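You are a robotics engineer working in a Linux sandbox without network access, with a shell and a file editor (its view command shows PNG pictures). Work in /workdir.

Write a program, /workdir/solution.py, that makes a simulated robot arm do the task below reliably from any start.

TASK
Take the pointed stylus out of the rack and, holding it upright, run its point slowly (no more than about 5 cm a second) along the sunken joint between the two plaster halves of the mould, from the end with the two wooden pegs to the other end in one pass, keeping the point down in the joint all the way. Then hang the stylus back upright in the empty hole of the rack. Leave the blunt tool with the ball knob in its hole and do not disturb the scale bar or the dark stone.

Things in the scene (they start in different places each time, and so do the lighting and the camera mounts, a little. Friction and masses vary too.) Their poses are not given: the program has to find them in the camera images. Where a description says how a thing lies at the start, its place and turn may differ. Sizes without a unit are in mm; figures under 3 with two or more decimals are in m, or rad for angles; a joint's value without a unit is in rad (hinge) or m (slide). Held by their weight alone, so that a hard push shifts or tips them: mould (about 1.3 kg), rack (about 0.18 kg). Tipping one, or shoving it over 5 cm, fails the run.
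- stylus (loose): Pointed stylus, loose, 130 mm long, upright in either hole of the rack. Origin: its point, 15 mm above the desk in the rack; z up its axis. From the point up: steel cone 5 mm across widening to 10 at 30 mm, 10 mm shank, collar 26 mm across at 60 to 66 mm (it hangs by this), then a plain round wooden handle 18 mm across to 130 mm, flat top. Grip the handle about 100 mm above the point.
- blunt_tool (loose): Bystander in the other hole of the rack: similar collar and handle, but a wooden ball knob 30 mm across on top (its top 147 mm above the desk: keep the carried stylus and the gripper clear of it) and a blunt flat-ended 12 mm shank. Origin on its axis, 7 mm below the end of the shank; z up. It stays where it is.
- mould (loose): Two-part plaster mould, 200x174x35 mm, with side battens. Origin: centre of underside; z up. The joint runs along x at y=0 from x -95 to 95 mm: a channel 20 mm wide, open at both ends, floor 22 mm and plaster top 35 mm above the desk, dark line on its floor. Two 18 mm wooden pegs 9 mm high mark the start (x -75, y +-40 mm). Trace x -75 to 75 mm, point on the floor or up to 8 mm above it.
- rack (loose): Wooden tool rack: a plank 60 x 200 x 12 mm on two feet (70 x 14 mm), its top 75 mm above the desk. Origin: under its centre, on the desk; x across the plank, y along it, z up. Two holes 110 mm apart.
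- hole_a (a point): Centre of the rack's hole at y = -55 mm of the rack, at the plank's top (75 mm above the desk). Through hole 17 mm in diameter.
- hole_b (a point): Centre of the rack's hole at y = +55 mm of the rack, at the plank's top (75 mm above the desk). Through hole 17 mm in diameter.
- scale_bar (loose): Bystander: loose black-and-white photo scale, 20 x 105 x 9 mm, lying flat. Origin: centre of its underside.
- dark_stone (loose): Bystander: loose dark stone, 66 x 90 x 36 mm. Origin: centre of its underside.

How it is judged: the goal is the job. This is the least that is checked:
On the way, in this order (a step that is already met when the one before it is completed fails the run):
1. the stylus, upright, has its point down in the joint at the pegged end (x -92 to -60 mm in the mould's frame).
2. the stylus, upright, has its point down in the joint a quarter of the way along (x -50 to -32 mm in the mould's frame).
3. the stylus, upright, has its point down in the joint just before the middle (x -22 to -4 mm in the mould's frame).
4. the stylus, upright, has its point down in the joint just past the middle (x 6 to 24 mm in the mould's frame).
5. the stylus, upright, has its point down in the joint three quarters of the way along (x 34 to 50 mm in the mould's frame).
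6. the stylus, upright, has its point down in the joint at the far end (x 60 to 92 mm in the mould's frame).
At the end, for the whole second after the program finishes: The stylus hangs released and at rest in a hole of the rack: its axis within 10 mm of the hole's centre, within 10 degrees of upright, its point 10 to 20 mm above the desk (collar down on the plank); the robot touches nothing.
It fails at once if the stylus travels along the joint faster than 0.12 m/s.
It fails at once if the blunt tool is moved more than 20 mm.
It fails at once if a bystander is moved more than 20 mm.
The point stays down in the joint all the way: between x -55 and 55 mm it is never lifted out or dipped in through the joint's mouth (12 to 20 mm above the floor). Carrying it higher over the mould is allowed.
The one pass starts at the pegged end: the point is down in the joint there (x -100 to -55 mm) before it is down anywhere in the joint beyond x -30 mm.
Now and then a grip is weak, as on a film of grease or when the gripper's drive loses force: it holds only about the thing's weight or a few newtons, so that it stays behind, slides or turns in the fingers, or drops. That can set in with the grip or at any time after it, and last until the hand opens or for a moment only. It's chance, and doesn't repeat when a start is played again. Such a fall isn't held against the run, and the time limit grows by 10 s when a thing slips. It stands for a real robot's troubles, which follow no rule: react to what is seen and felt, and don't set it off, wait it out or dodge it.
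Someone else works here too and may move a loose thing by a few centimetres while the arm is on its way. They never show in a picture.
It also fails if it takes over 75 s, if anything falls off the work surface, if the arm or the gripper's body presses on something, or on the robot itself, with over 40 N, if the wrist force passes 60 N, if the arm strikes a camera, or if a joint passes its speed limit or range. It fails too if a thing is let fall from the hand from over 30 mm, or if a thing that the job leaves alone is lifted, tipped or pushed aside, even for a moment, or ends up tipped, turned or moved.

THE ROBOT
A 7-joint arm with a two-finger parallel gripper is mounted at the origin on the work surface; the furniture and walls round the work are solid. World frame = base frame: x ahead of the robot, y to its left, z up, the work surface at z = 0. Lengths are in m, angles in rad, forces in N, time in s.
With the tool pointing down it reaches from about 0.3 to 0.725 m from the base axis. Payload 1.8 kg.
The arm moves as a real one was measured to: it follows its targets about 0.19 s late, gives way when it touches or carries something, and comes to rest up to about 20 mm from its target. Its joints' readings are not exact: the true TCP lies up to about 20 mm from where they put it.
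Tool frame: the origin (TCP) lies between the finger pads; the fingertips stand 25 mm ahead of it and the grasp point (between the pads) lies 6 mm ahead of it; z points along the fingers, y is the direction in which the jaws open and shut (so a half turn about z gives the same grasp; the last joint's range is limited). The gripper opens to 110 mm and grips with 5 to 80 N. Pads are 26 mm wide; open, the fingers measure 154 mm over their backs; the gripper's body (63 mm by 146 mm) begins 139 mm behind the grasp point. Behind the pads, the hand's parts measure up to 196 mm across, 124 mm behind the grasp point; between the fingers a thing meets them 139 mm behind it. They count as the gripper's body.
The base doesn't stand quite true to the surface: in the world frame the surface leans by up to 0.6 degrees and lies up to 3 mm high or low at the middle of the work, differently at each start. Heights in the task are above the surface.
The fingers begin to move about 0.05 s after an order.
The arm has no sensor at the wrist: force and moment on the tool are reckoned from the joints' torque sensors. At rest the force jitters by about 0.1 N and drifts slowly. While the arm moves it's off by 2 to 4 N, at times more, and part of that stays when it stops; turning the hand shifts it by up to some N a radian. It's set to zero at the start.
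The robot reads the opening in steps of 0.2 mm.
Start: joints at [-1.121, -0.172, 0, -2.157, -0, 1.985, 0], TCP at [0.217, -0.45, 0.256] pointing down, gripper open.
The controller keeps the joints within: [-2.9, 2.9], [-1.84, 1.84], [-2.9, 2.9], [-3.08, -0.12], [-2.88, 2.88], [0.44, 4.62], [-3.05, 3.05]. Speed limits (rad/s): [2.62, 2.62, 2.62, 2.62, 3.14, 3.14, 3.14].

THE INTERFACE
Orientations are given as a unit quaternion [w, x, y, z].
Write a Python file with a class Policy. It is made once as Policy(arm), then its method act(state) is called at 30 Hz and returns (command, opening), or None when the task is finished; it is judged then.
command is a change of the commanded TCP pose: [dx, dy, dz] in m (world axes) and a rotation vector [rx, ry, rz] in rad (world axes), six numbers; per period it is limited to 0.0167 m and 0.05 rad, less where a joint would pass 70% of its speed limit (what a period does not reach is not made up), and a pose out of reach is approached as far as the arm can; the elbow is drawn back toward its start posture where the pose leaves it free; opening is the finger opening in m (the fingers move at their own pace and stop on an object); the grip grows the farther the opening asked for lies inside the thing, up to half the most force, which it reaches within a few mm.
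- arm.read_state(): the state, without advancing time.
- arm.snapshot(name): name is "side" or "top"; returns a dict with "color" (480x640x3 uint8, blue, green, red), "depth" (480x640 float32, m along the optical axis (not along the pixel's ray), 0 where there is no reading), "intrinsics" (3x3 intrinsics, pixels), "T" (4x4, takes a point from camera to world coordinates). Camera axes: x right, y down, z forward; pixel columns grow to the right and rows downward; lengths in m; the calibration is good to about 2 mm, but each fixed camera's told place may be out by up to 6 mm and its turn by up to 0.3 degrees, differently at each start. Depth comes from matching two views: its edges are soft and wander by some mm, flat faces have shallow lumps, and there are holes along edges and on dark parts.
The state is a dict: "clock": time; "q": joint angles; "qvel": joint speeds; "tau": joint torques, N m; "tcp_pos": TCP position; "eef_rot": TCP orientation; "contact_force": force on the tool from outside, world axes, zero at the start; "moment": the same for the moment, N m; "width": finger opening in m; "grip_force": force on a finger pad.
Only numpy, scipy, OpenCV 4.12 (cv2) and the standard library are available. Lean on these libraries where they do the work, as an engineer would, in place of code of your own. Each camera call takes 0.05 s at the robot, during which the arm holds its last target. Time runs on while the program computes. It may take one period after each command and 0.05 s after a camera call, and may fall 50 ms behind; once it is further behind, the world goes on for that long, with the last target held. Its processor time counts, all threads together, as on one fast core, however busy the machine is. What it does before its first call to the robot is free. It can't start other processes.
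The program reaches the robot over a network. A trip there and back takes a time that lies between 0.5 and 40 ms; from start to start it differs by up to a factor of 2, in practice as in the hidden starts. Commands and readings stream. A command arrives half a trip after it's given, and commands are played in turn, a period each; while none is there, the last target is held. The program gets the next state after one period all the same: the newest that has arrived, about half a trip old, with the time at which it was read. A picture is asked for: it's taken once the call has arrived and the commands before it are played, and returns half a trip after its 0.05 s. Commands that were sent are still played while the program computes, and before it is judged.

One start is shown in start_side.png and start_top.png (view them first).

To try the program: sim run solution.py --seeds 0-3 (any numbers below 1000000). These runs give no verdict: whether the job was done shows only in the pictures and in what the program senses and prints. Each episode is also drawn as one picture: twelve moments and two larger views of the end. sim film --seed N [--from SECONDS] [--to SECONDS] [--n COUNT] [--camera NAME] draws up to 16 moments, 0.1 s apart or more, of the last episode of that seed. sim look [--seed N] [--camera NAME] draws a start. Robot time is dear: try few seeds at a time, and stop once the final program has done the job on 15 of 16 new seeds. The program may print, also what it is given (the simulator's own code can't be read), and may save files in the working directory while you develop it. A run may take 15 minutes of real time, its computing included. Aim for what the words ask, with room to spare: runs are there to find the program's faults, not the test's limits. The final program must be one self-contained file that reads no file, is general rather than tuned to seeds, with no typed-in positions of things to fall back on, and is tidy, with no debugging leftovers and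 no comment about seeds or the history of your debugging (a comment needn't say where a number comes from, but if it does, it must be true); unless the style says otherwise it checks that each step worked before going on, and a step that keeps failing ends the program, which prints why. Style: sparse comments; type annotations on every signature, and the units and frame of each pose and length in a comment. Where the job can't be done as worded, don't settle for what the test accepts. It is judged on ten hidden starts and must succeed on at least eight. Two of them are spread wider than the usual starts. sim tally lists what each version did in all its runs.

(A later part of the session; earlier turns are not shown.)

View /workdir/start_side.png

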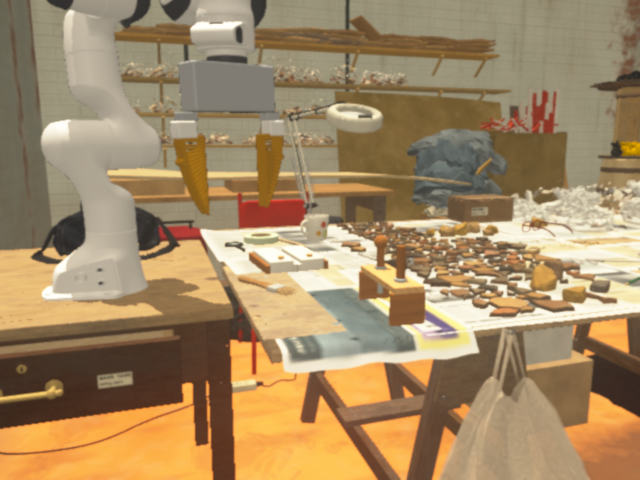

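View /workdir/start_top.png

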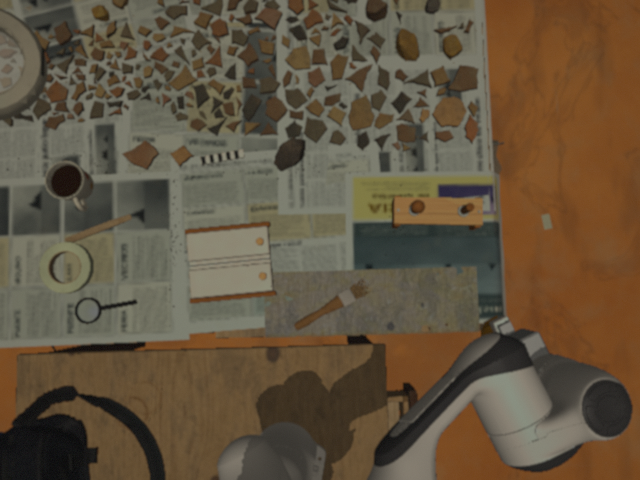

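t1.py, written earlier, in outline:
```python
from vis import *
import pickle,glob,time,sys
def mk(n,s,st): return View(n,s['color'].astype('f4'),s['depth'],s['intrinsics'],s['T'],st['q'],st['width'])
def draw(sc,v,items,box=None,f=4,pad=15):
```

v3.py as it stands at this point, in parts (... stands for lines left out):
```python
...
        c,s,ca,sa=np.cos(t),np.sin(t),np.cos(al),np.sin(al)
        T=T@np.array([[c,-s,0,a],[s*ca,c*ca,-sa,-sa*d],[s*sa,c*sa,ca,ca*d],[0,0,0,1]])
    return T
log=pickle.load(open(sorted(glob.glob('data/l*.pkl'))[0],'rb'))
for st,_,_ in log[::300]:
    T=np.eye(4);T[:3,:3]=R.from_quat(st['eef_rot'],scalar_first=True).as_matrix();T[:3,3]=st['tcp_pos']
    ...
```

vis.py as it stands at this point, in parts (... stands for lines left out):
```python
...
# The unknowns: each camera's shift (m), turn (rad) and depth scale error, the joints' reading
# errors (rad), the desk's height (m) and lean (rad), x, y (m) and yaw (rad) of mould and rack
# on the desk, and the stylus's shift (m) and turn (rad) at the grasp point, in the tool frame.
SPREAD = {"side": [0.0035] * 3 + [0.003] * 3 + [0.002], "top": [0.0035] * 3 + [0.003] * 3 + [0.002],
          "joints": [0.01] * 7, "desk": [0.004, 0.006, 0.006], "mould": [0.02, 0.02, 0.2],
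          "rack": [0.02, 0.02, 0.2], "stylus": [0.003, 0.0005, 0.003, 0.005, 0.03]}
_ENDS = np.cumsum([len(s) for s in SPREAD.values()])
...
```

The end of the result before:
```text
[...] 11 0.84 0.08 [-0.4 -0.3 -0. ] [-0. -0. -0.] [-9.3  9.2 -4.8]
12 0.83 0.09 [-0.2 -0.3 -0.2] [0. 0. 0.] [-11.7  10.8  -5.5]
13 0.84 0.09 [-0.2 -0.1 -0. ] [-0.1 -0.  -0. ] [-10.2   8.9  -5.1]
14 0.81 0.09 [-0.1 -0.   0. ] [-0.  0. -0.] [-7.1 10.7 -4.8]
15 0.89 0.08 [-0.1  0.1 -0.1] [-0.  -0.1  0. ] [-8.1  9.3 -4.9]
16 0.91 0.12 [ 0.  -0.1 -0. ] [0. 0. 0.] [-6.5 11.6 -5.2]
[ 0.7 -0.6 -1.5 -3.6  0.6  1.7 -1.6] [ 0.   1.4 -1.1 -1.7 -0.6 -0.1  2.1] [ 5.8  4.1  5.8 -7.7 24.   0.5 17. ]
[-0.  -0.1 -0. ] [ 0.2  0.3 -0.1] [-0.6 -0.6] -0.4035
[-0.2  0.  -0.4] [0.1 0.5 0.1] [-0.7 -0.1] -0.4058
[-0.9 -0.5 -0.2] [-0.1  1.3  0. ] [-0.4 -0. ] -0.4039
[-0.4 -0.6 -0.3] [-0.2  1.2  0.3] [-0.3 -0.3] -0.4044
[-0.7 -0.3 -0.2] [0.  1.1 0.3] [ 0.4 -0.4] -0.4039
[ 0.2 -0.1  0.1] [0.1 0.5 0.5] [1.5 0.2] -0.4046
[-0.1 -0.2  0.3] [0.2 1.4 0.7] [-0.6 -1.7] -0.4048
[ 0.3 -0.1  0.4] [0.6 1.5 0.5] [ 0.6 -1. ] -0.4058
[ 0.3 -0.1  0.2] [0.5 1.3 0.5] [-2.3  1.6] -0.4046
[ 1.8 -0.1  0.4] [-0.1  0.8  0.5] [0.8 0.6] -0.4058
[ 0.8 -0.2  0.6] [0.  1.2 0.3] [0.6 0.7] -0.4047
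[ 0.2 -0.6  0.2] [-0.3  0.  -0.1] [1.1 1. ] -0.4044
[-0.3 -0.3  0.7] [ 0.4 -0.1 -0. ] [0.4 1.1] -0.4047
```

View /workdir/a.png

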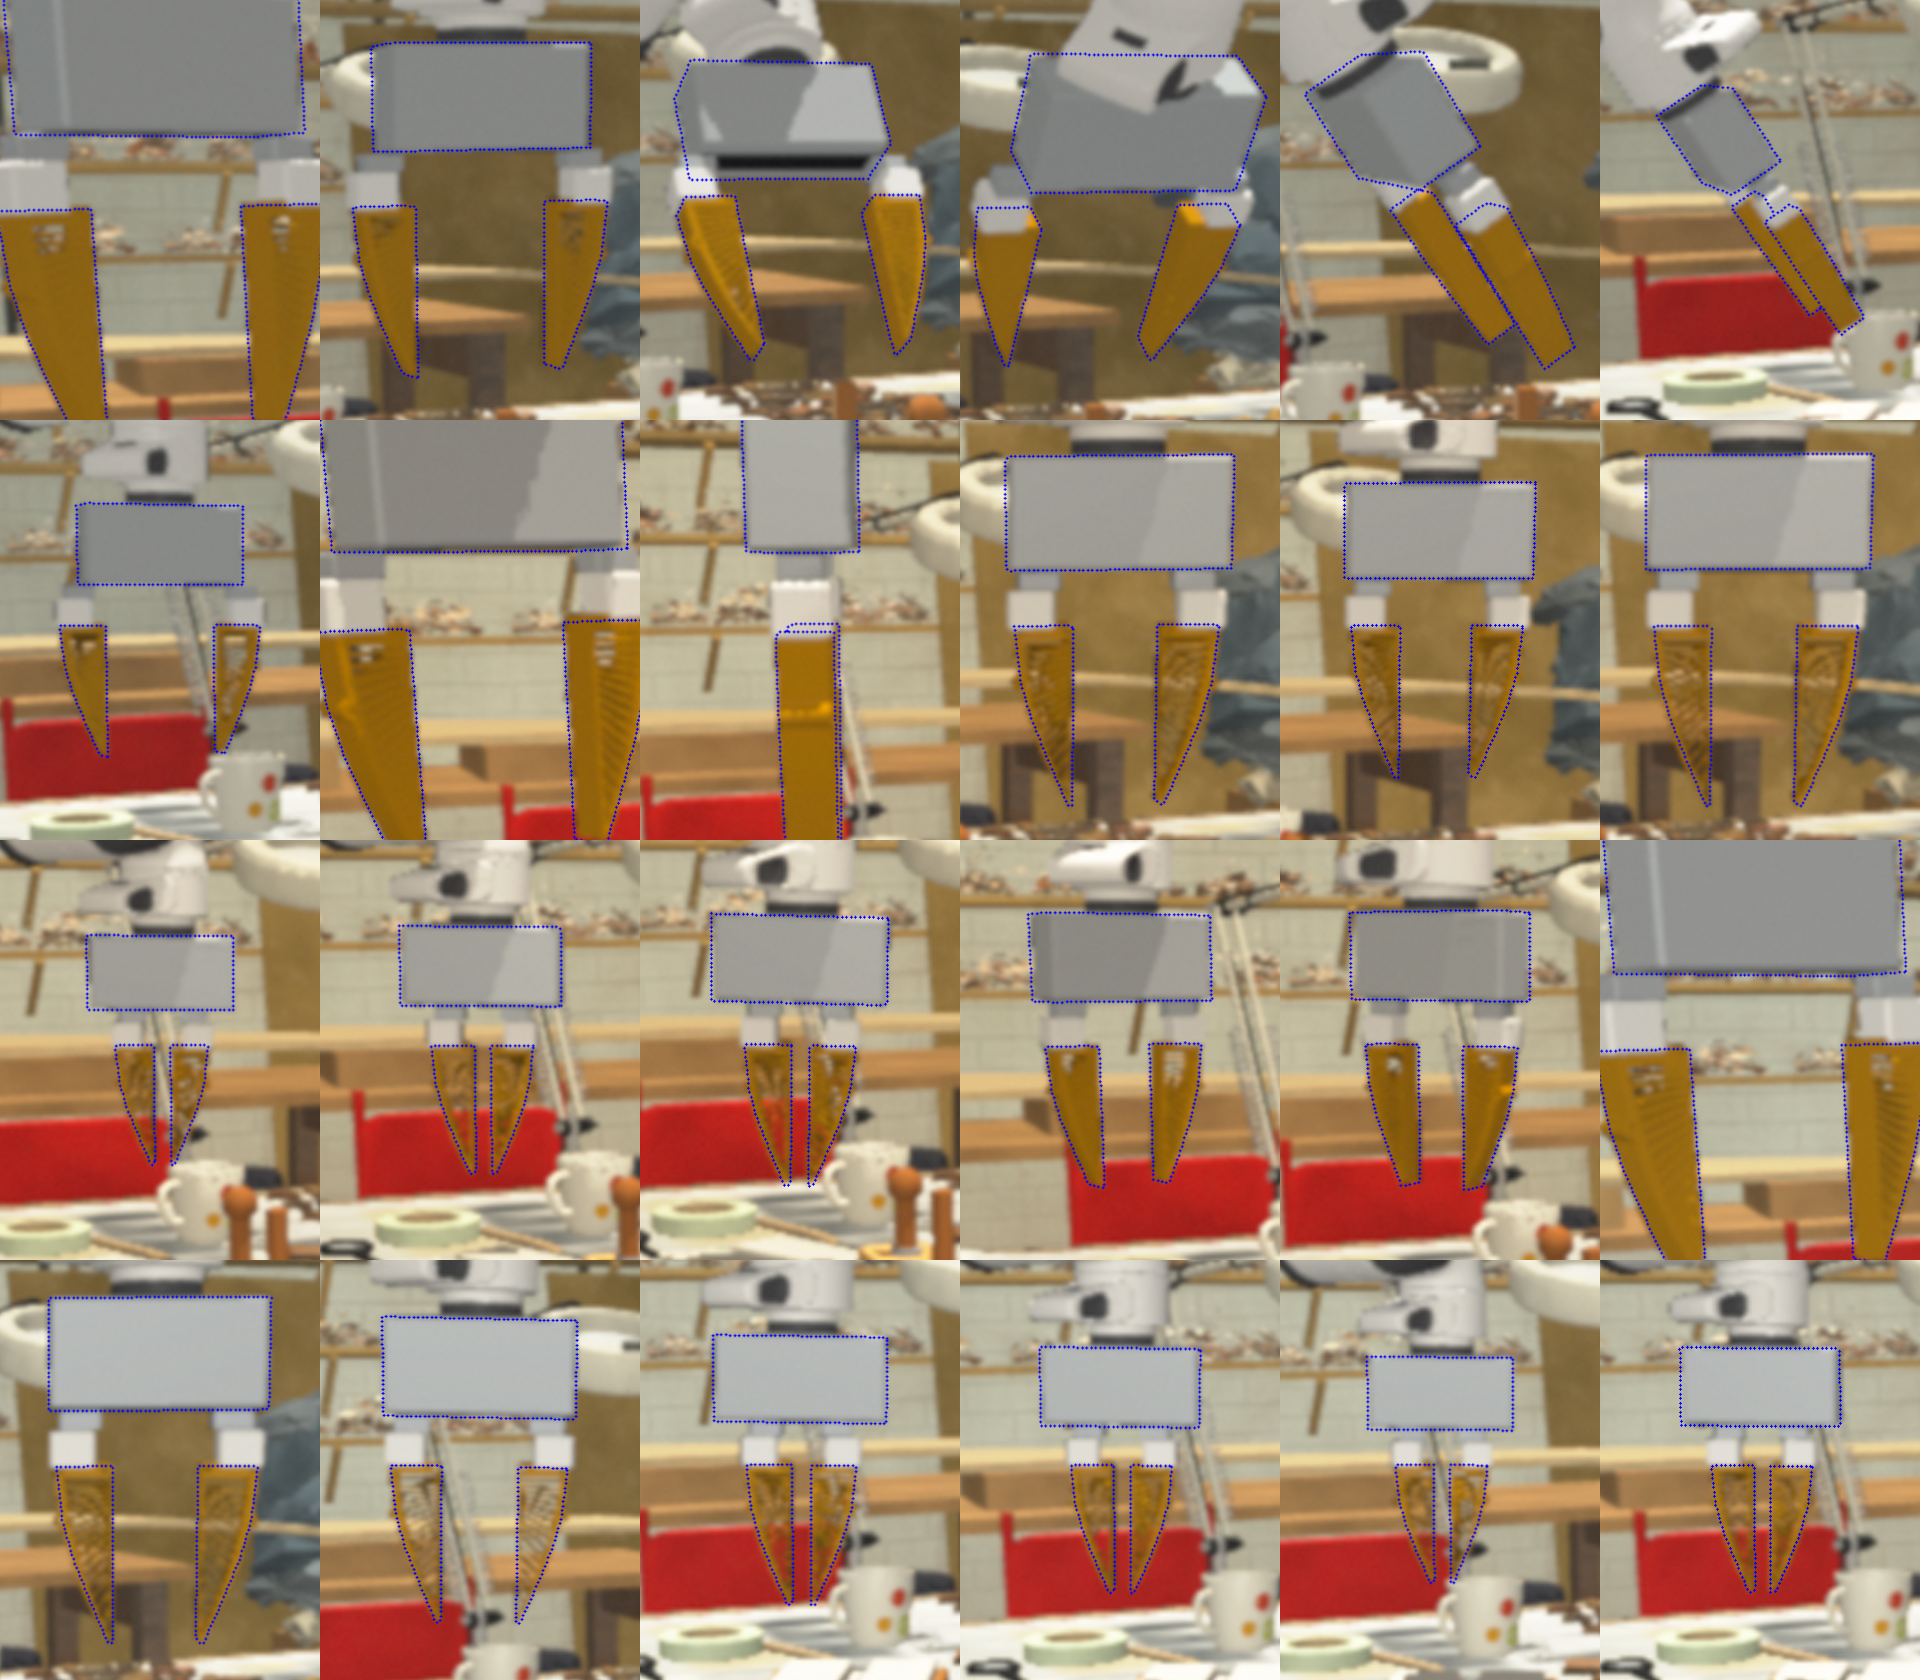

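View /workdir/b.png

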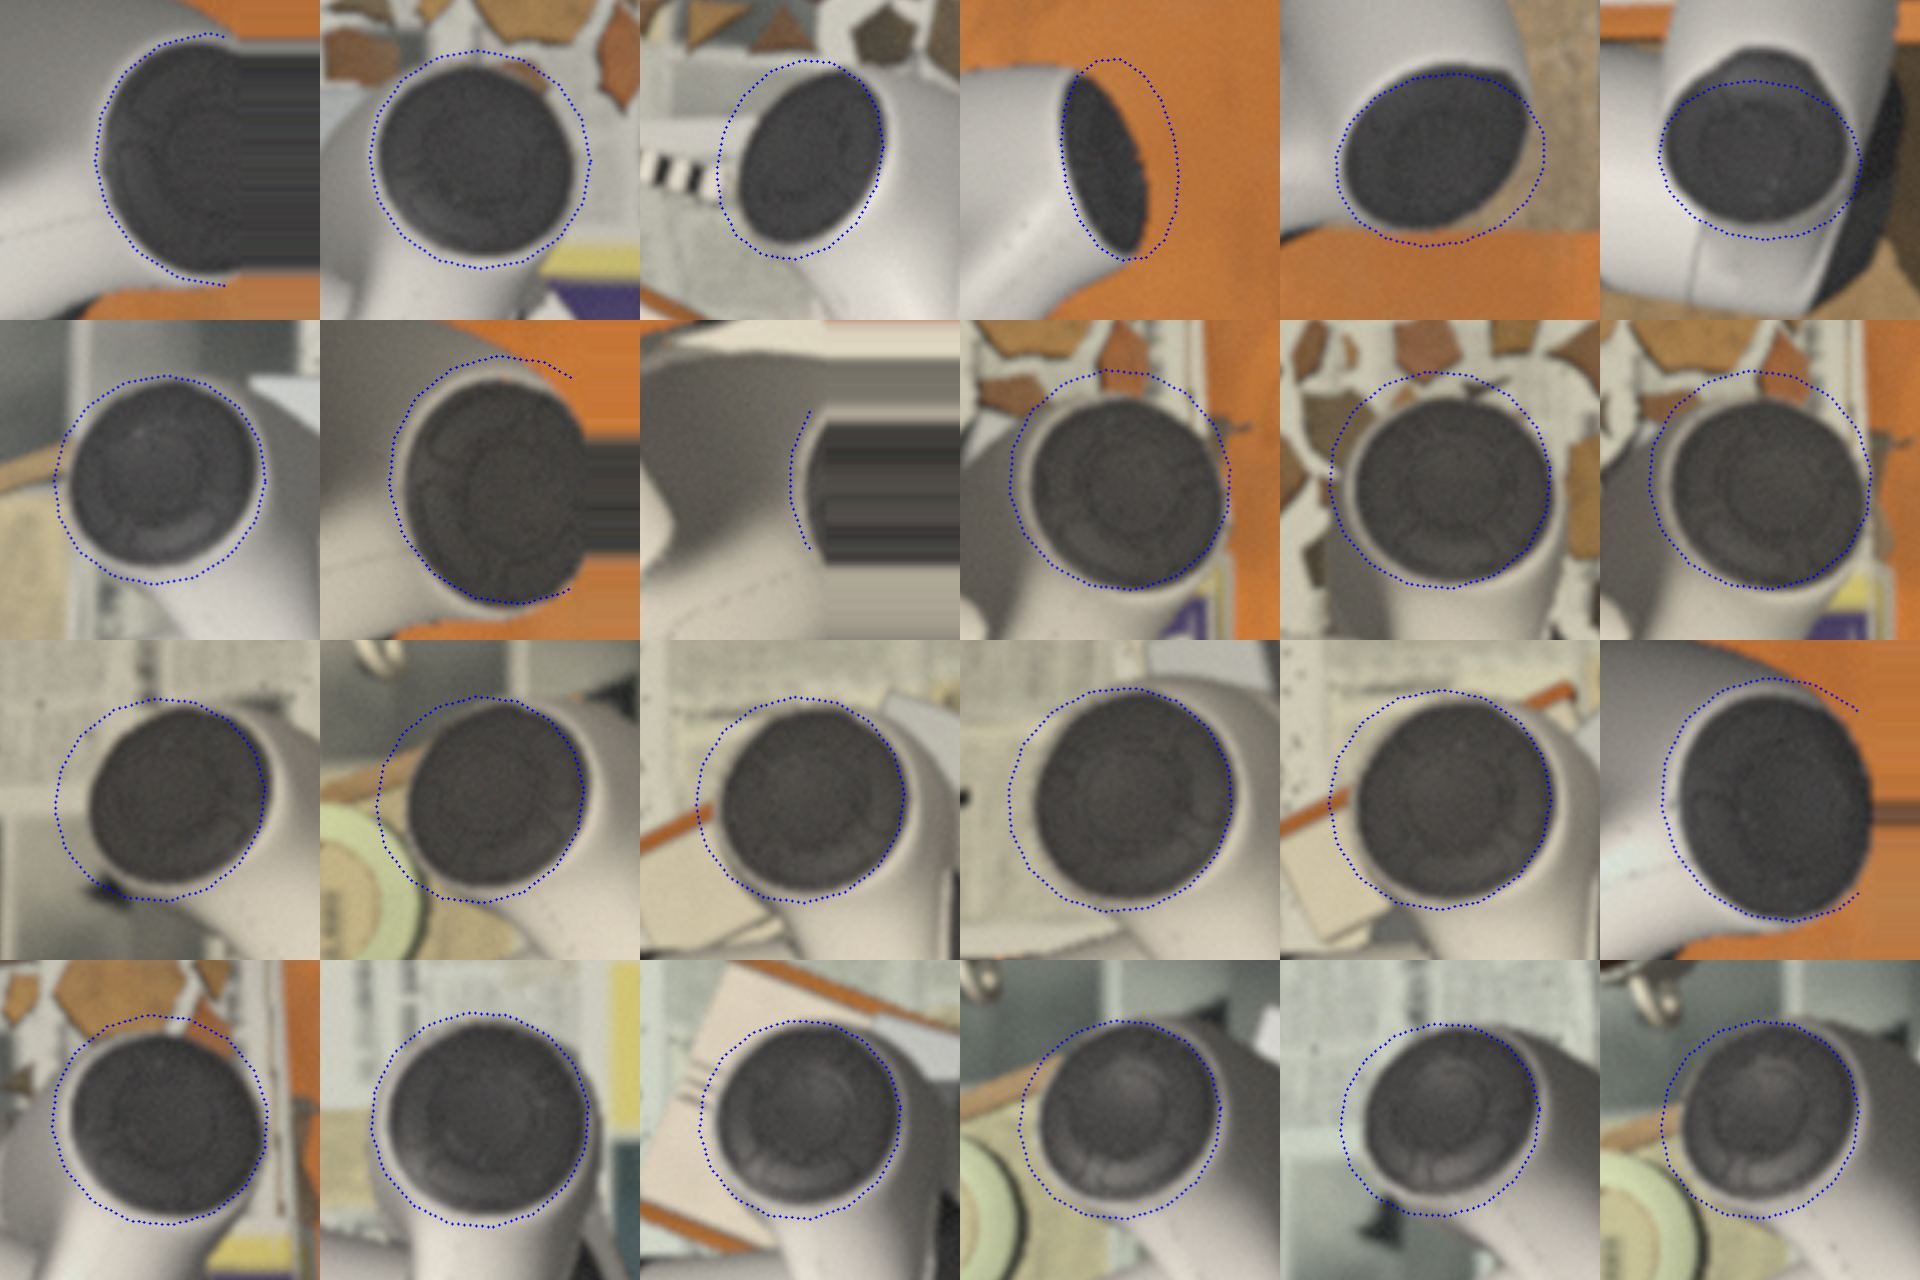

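```bash
cd /workdir; sed -i '/^WRIST_CAP/d; s/"joints": \[0.01\] \* 7/"joints": [0.015] * 7/; s/\[0.003\] \* 3 + \[0.002\]/[0.003] * 3 + [0.001]/g' vis.py
python3 - <<'E'
import pickle,glob,numpy as np
log=pickle.load(open(sorted(glob.glob('data/l*.pkl'))[1],'rb'))
for st,p,q in log:
    if 24.9<st['clock']<25.9: print(round(st['clock'],2),st['tcp_pos'].round(3),np.linalg.norm(st['tcp_pos']-[.498,.108,0.0]).round(3))
print(min(np.linalg.norm(st['tcp_pos']-[.498,.108,0.0]) for st,_,_ in log if st['clock']<24))
E
cat > ctl.py <<'E'


def has_moved(scene: Scene, thing: str, parts: list[Solid], before: View, now: View,
              cover: Sequence[tuple[str, list[Solid]]]) -> bool:
    """Whether a thing's edges have left their places between two pictures of one camera."""
    relative = scene.relative(now, thing)
    points, normals = outline(now, relative, parts, [(scene.relative(now, n), p) for n, p in cover])
    pixels = now.project(apply(relative, points))
    old, weight = nearest_edges(before, pixels, normals)
    new, _ = nearest_edges(now, pixels, normals)
    share = np.average(abs(new - old) < 0.5, weights=weight ** 2 * (abs(old) < 1.5) + 1e-9)
    print('  stay', thing, round(share, 2))#DBG
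    return share < 0.68


# ---------------------------------------------------------------- motion

PERIOD = 1 / 30
LAG = 0.22  # s, from a command to its showing in the readings
GAIN, INTEGRAL_GAIN = 0.6, 3.0
OPEN, SHUT = 0.056, 0.008  # m, finger openings
CARRY = 0.18  # m, height of the point in transit: above the blunt tool
TRACE_HEIGHT = FLOOR + 0.0035  # m, mould frame
TRACE_END = 0.079  # m, mould frame, either side of the middle
TRACE_SPEED = 0.025  # m/s
Steps = Generator[tuple[Array, float], None, Any]


class Blocked(Exception):
    """The arm met something on its way."""


def difference(goal: Array, start: Array) -> Array:
    """Shift (m) and rotation vector (rad) from one pose to another, world axes."""
    turn = Rotation.from_matrix(goal[:3, :3] @ start[:3, :3].T).as_rotvec()
    return np.r_[goal[:3, 3] - start[:3, 3], turn]


def displaced(start: Array, change: Array) -> Array:
    out = pose(start[:3, 3] + change[:3], change[3:])
    out[:3, :3] = out[:3, :3] @ start[:3, :3]
    return out


def downward(position: Array, yaw: float) -> Array:
    """World pose with z pointing down and x at the heading yaw (rad)."""
    return pose(position, yaw * UP) @ pose(turn=(np.pi, 0, 0))


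class Servo:
    """Steers the true TCP (world frame), with feedback against the joints' friction and sag."""

    def __init__(self, scene: Scene, state: dict) -> None:
        self.scene, self.state = scene, state
        self.goal = self.sent = forward(state["q"])
        self.history = [(state["clock"], self.goal)]
        self.trim = np.zeros(6)
        self.opening = OPEN

    def hand(self) -> Array:
        return self.scene.where("hand", self.state["q"])

    def tick(self, feedback: bool = True) -> Steps:
        clock = self.state["clock"]
        self.history.append((clock, self.goal))
        while self.history[1][0] <= clock - LAG:
            self.history.pop(0)
        hand = self.hand()
        error = difference(self.history[0][1], hand)
        limit = np.repeat((0.025, 0.06), 3)
        if feedback:
            self.trim = np.clip(self.trim + INTEGRAL_GAIN * PERIOD * error, -limit, limit)
        wanted = displaced(self.goal, self.trim + GAIN * np.clip(error, -limit, limit))
        step = difference(wanted @ np.linalg.inv(hand) @ forward(self.state["q"]), self.sent)
        step /= max(1, np.linalg.norm(step[:3]) / 0.015, np.linalg.norm(step[3:]) / 0.045)
        self.sent = displaced(self.sent, step)
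        yield step, self.opening

    def wait(self, seconds: float) -> Steps:
        for _ in range(round(seconds / PERIOD)):
            yield from self.tick(feedback=False)

    def move(self, goal: Array, speed: float = 0.3, guard: float = 20.0) -> Steps:
        """Go straight to a world pose at up to speed (m/s); a push of guard (N) raises Blocked."""
        start, change = self.goal, difference(goal, self.goal)
        length, angle = np.linalg.norm(change[:3]), np.linalg.norm(change[3:])
        cruise = max(length / speed, angle / 1.0, PERIOD)
        ramp = np.hanning(2 + min(16, 4 + int(cruise / PERIOD)))
        rate = np.convolve(np.ones(int(np.ceil(cruise / PERIOD))), ramp)
        force = self.state["contact_force"]
        for share in np.cumsum(rate) / rate.sum():
            self.goal = displaced(start, share * change)
            yield from self.tick()
            if np.linalg.norm(self.state["contact_force"] - force) > guard:
                self.goal = self.hand()
                self.history = [(self.state["clock"], self.goal)]
                raise Blocked

    def miss(self, lever: float = GRASP + GRIP_HEIGHT) -> float:
        """Distance (m) from the goal, at the TCP or at lever (m) along the tool, whichever is more."""
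        ends = [(0, 0, 0), (0, 0, lever)]
        return float(np.linalg.norm(apply(self.goal, ends) - apply(self.hand(), ends), axis=1).max())

    def settle(self, tolerance: float = 0.0015, patience: float = 1.5) -> Steps:
        """Come to rest within tolerance (m) of the goal, or as near as patience (s) allows."""
        calm = 0
        for _ in range(round(patience / PERIOD)):
            calm = calm + 1 if self.miss() < tolerance else 0
            if calm >= 5:
                return
            yield from self.tick()
        if self.miss() > tolerance + 0.005:
            raise Failure(f"the arm stays {self.miss() * 1e3:.0f} mm from its goal")


# ---------------------------------------------------------------- the job

TRIES = 3
SHAPES = {"mould": MOULD, "rack": RACK}


class Policy:
    def __init__(self, arm: Any) -> None:
        self.arm = arm
        self.scene = Scene()
        self.servo: Servo | None = None
        self.reference: dict[str, View] = {}
        self.steps = self.job()

    def act(self, state: dict) -> tuple[Array, float] | None:
        self.servo = self.servo or Servo(self.scene, state)
        self.servo.state = state
        try:
            return next(self.steps, None)
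        except Failure as reason:
            print(f"Stopped: {reason}")
            return None

    def look(self, name: str) -> View:
        before = self.arm.read_state()
        picture = self.arm.snapshot(name)
        after = self.arm.read_state()
        return View(name, picture["color"].astype(np.float32), picture["depth"],
                    picture["intrinsics"], picture["T"], (before["q"] + 2 * after["q"]) / 3,
                    after["width"])

    def at(self, thing: str, point: Sequence[float]) -> Array:
        """World position of a point (m) given in a thing's frame."""
        return apply(self.scene.where(thing), point)

    def holding(self, point: Array, yaw: float) -> Array:
        """World pose of the TCP that holds the stylus upright with its point at a world position."""
        held = self.scene.held()
        return pose(point, yaw * UP) @ np.linalg.inv(held)

    def locate(self, things: Sequence[str], tools: list[Solid]) -> None:
        top, side = self.look("top"), self.look("side")
        if not self.reference:
            self.scene.fit_depth(top, "desk", REACH, 0.0005)
        for thing in things:
            share = (locate_rack(self.scene, top, tools) if thing == "rack"
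                     else locate_mould(self.scene, top))
            if share < 0.55:
                raise Failure(f"the {thing} is not recognised in the top picture")
        for thing in things:
            if thing == "rack":
                self.scene.fit_edges(side, "rack", RACK + tools, 8)
                self.scene.fit_depth(side, "rack", self.scene.facing(side, "rack", FOOT_FACES))
            else:
                self.scene.fit_edges(side, "mould", MOULD, 3, [("rack", RACK)])
            self.reference[thing] = side

    def see_hand(self, reach: int = 4) -> View:
        view = self.look("side")
        share = self.scene.fit_edges(view, "hand", hand_parts(view.width), reach, [("rack", RACK)])
        print('  hand', round(share, 2))#DBG
        if share < 0.4:
            raise Failure("the hand is not recognised in the side picture")
        self.scene.fit_depth(view, "hand", self.scene.facing(view, "hand", BODY_FACES))
        return view

    def moved(self, thing: str, view: View) -> bool:
        cover = [("hand", hand_parts(view.width)), ("stylus", STYLUS)]
        if thing == "mould":
            cover.append(("rack", RACK))
        return has_moved(self.scene, thing, SHAPES[thing], self.reference[thing], view, cover)

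    def rise(self, height: float, speed: float = 0.2) -> Steps:
        """Straight up until the TCP is at least height (m) above the base."""
        goal = self.servo.goal.copy()
        goal[2, 3] = max(goal[2, 3], height)
        yield from self.servo.move(goal, speed)

    def travel(self, goal: Array, height: float) -> Steps:
        """To a world pose of the TCP, crossing over at height (m)."""
        if np.linalg.norm(goal[:2, 3] - self.servo.goal[:2, 3]) > 0.02:
            if self.servo.goal[2, 3] < height - 0.005:
                yield from self.rise(height)
            above = goal.copy()
            above[2, 3] = max(height, goal[2, 3])
            yield from self.servo.move(above)
        yield from self.servo.move(goal, 0.2)

    def look_again(self, thing: str, tools: list[Solid]) -> Steps:
        """Swing the arm out of the top camera's way and find a thing that was moved."""
        print(f"The {thing} has moved; looking again.")
        place = self.at(thing, (0, 0, 0))
        bearing = np.arctan2(place[1], place[0]) + 0.65
        aside = self.servo.goal.copy()
        aside[:3, 3] = 0.45 * np.cos(bearing), 0.45 * np.sin(bearing), CARRY + GRIP_HEIGHT
        yield from self.travel(aside, CARRY + GRIP_HEIGHT)
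        yield from self.servo.wait(0.3)
        self.locate([thing], tools)

    def across_rack(self) -> float:
        """Heading (rad) of the tool's x at the rack: the jaws show apart in the side picture."""
        sight = self.at("rack", HOLE) - self.reference["rack"].told[:3, 3]
        return np.arctan2(sight[1], sight[0]) - np.pi + 0.5

    def take(self) -> Steps:
        servo = self.servo
        servo.opening = OPEN
        for _ in range(TRIES):
            def grip(above: float) -> Array:
                point = self.at("rack", (0, HOLE[1], HANG + GRIP_HEIGHT + GRASP + above))
                return downward(point, self.across_rack())
            yield from self.travel(grip(0.08), 0.2)
            yield from servo.settle(0.004)
            view = self.see_hand(8)
            if not self.moved("rack", view):
                self.see_hand()
                yield from servo.move(grip(0), 0.1, guard=10)
                yield from servo.settle()
                view = self.see_hand()
                if not self.moved("rack", view):
                    break
            yield from self.look_again("rack", HUNG_STYLUS)
        else:
            raise Failure("the rack keeps moving")
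        yield from servo.move(grip(0))
        yield from servo.settle()
        servo.opening = SHUT
        yield from servo.wait(0.8)
        print('grip', servo.state["width"], servo.state["grip_force"])#DBG
        point = apply(np.linalg.inv(servo.hand()), self.at("rack", (0, HOLE[1], HANG)))
        self.scene.reset("stylus", (point[0], 0, point[2] - GRASP - GRIP_HEIGHT, 0, 0))
        self.see_hand()
        yield from self.rise(servo.goal[2, 3] + 0.075, 0.06)
        yield from self.rise(CARRY + GRIP_HEIGHT + GRASP)
        yield from servo.settle(0.004)
        self.see_hand()

    def trace(self) -> Steps:
        servo = self.servo
        for _ in range(TRIES):
            yaw = (self.scene.x[SLOT["mould"]][2] - np.pi / 2 + 2.0) % np.pi - 2.0
            def over(x: float, z: float) -> Array:
                return self.holding(self.at("mould", (x, 0, z)), yaw)
            yield from self.travel(over(-TRACE_END, 0.085), CARRY + GRIP_HEIGHT + GRASP)
            yield from servo.settle(0.003)
            view = self.see_hand()
            if not self.moved("mould", view):
                break
            yield from self.look_again("mould", [])
        yield from servo.move(over(-TRACE_END, PLASTER + 0.008), 0.08, guard=8)
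        yield from servo.settle()
        self.moved("mould", self.see_hand())
        yield from servo.move(over(-TRACE_END, TRACE_HEIGHT), 0.025, guard=8)
        yield from servo.settle()
        self.see_hand()
        yield from self.touch(over, -TRACE_END)#DBG
        yield from servo.move(over(TRACE_END, TRACE_HEIGHT), TRACE_SPEED, guard=10)
        yield from servo.settle(0.002)
        self.see_hand()
        yield from self.touch(over, TRACE_END)#DBG
        yield from servo.move(over(TRACE_END, 0.06), 0.05)

    def hang(self) -> Steps:
        servo = self.servo
        for _ in range(TRIES):
            def over(z: float) -> Array:
                return self.holding(self.at("rack", (0, HOLE[1], z)), self.across_rack())
            yield from self.travel(over(0.13), CARRY + GRIP_HEIGHT + GRASP)
            yield from servo.settle(0.003)
            if not self.moved("rack", self.see_hand()):
                break
            yield from self.look_again("rack", [])
        yield from servo.move(over(HOLE[2] + 0.01), 0.08, guard=8)
        yield from servo.settle()
        self.moved("rack", self.see_hand())
        yield from servo.move(over(HANG + 0.001), 0.04, guard=8)
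        yield from servo.settle()
        servo.opening = OPEN
        yield from servo.wait(0.6)
        yield from self.rise(0.22, 0.12)
        yield from servo.settle(0.005)
        self.moved("rack", self.see_hand())

    def job(self) -> Steps:
        self.locate(["rack", "mould"], HUNG_STYLUS)
        self.see_hand(16)
        yield from self.take()
        yield from self.trace()
        yield from self.hang()
        print("Done.")
E
cat > hook.py <<'E'


import pickle, os, time
np.set_printoptions(precision=1, suppress=True, linewidth=200)
_Base = Policy
class Policy(_Base):
    def __init__(s, arm):
        super().__init__(arm); s.log = []; s.views = []
    def look(s, name):
        v = super().look(name); s.views.append((s.arm.read_state()['clock'], v, s.scene.x.copy())); return v
    def touch(s, over, x):
        if not TOUCH: return
        sv = s.servo; f0 = sv.state['contact_force'][2]
        for z in np.arange(TRACE_HEIGHT, FLOOR - .012, -.0002):
            sv.goal = over(x, z); yield from sv.tick()
            if sv.state['contact_force'][2] - f0 > 6: break
        print('touch', apply(np.linalg.inv(s.scene.where('mould')), s.scene.where('stylus', sv.state['q'])[:3, 3]) * 1e3, z)
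        yield from sv.move(over(x, TRACE_HEIGHT), .02); yield from sv.settle()
    def act(s, st):
        try: r = super().act(st)
        except Exception:
            import traceback; traceback.print_exc(); r = None
        s.log.append((st, s.servo.goal, s.servo.history[0][1], s.scene.x.copy(), s.servo.opening))
        if r is None:
            print('joints', s.scene.x[SLOT['joints']] * 1e3)
            key = '%.5f' % abs(s.views[0][1].told[0, 3] * 10 % 1)
            d = f'/workdir/runs/{key}'; os.makedirs(d, exist_ok=True); print('key', key)
            for f in os.listdir(d): os.remove(d + '/' + f)
            pickle.dump(s.log, open(d + '/log.pkl', 'wb'))
            for i, (t, v, x) in enumerate(s.views):
                pickle.dump((t, (v.name, v.color.astype('u1'), v.depth.astype('f2') if i > 3 and v.name == 'side' and 0 else v.depth, v.intrinsics, v.told, v.q, v.width), x), open(f'{d}/v{i:03d}.pkl', 'wb'))
        return r
E
cat > mk.sh <<'E'
cat vis.py ctl.py | grep -v '#DBG' > solution.py
(cat vis.py ctl.py; echo "TOUCH=${1:-0}"; cat hook.py) > dev.py
E
sh mk.sh 1; sim run dev.py --seeds 0-1
```

```text
24.93 [ 0.45  -0.071  0.202] 0.274
24.96 [ 0.45  -0.067  0.2  ] 0.27
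24.99 [ 0.45  -0.062  0.198] 0.265
25.02 [ 0.45  -0.057  0.196] 0.26
25.06 [ 0.45  -0.052  0.194] 0.256
25.09 [ 0.45  -0.047  0.191] 0.251
25.12 [ 0.45  -0.042  0.189] 0.246
25.16 [ 0.45  -0.036  0.187] 0.241
25.19 [ 0.449 -0.031  0.185] 0.237
25.23 [ 0.449 -0.026  0.183] 0.232
25.26 [ 0.449 -0.021  0.181] 0.228
25.29 [ 0.448 -0.016  0.179] 0.224
25.32 [ 0.448 -0.011  0.177] 0.219
25.36 [ 0.448 -0.006  0.175] 0.215
25.39 [ 0.447 -0.002  0.174] 0.212
25.43 [0.447 0.003 0.172] 0.208
25.46 [0.447 0.007 0.17 ] 0.204
25.49 [0.447 0.011 0.168] 0.2
25.52 [0.446 0.016 0.166] 0.197
25.56 [0.446 0.019 0.164] 0.194
25.59 [0.446 0.023 0.163] 0.191
25.62 [0.446 0.026 0.161] 0.188
25.66 [0.446 0.03  0.159] 0.185
25.69 [0.446 0.033 0.158] 0.182
25.73 [0.446 0.035 0.156] 0.18
25.76 [0.446 0.038 0.155] 0.178
25.79 [0.446 0.04  0.154] 0.176
25.82 [0.446 0.041 0.153] 0.175
25.86 [0.446 0.043 0.152] 0.174
25.89 [0.446 0.044 0.152] 0.173
0.30818667905156844
seed 0: ran (50.58 s, 0.67 s of it while the program computed)
  peaks (forces smoothed over 0.04 s; joint_speed as a share of its limit): {'wrist_N': 12.42, 'joint_speed': 0.33}
  printed:
      hand 0.77
      hand 0.91
      stay rack 0.92
      hand 0.9
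      hand 0.87
      stay rack 0.92
    grip 0.0152 39.99993578006979
      hand 0.87
      hand 0.75
      hand 0.73
      stay mould 0.98
      hand 0.66
      stay mould 0.97
      hand 0.68
    touch [-79.   -0.5  21.4] 0.016500000000000053
      hand 0.72
    touch [78.2  0.1 21.5] 0.015500000000000059
      hand 0.83
      stay rack 0.78
      hand 0.77
      stay rack 0.77
      hand 0.86
      stay rack 0.79
    Done.
    joints [-0.3  6.7  8.1 -7.8 32.  -2.8 14.6]
    key 0.74493
seed 1: ran (51.91 s, 0.7 s of it while the program computed)
  peaks (forces smoothed over 0.04 s; joint_speed as a share of its limit): {'wrist_N': 10.72, 'joint_speed': 0.32}
  printed:
      hand 0.8
      hand 0.8
      stay rack 0.98
      hand 0.82
      hand 0.81
      stay rack 0.96
    grip 0.0152 39.991701648104936
      hand 0.76
      hand 0.8
      hand 0.76
      stay mould 0.86
      hand 0.71
      stay mould 0.85
      hand 0.73
    touch [-79.4  -0.8  21.3] 0.015700000000000058
      hand 0.75
    touch [79.9  0.7 21.5] 0.016100000000000055
      hand 0.86
      stay rack 0.89
      hand 0.79
      stay rack 0.9
      hand 0.84
      stay rack 0.92
    Done.
    joints [ 4.4  4.6  5.5 -9.3 24.7 -1.5 27.4]
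    key 0.85425
seed 0 drawn, picture: /workdir/pics/film_19_0.png
seed 1 drawn, picture: /workdir/pics/film_19_1.png
2 run
```

View /workdir/pics/film_19_0.png

```bash
cd /workdir; cat > an.py <<'E'
import sys,pickle,glob
from solution import *
from t1 import draw
np.set_printoptions(precision=1,suppress=True,linewidth=200)
def load(k):
    log=pickle.load(open(f'runs/{k}/log.pkl','rb'));V=[]
    for f in sorted(glob.glob(f'runs/{k}/v*.pkl')):
        t,a,x=pickle.load(open(f,'rb'));a=list(a);a[1]=a[1].astype('f4');V.append((t,View(*a),x))
    return log,V
def plot(series,t,H=220,W=1900):
    out=[]
    for name,Y,lim in series:
        im=np.full((H,W,3),255,'u1');X=(t/t[-1]*(W-1))
        for s in range(0,int(t[-1]),2): x=int(s/t[-1]*W);cv2.line(im,(x,0),(x,H),(225,)*3);cv2.putText(im,str(s),(x,H-3),0,.4,(0,0,0))
        for y in(.25,.5,.75): cv2.line(im,(0,int(H*y)),(W,int(H*y)),(200,)*3)
        for y,c in zip(Y.T,((0,0,255),(0,160,0),(255,0,0))): cv2.polylines(im,[np.c_[X,np.clip(H/2-y/lim*H/2,0,H)].astype('i4')],0,c,1,cv2.LINE_AA)
        cv2.putText(im,f'{name} +-{lim}',(5,15),0,.5,(0,0,0));out.append(im)
    return np.vstack(out)
if __name__=='__main__':
  P=[];I=[]
  for k in sys.argv[1:]:
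    log,V=load(k);sc=Scene();t=np.array([l[0]['clock'] for l in log]);E=[];M=[]
    for st,g,gd,x,o in log:
        sc.x=x;E.append(apply(sc.where('hand',st['q']),(0,0,.106))-apply(gd,(0,0,.106)))
        M.append(apply(np.linalg.inv(sc.where('mould')),sc.where('stylus',st['q'])[:3,3])*(.1,1,1)-(0,0,FLOOR))
    P.append(plot([('tip err',np.array(E)*1e3,10),('in mould',np.array(M)*1e3,10),('F',np.array([l[0]['contact_force'] for l in log]),12)],t))
    for tt,v,x in V:
        if v.name=='side' and v.width<.03:
            sc.x=x;I.append(draw(sc,v,[('stylus',STYLUS)],(210,440),5))
  cv2.imwrite('a.png',np.vstack(P));I+=[I[0]*0]*(-len(I)%9)
  cv2.imwrite('b.png',np.vstack([np.hstack(I[i:i+9]) for i in range(0,len(I),9)]))
E
python3 an.py 0.74493 0.85425
```

View /workdir/a.png

View /workdir/b.png

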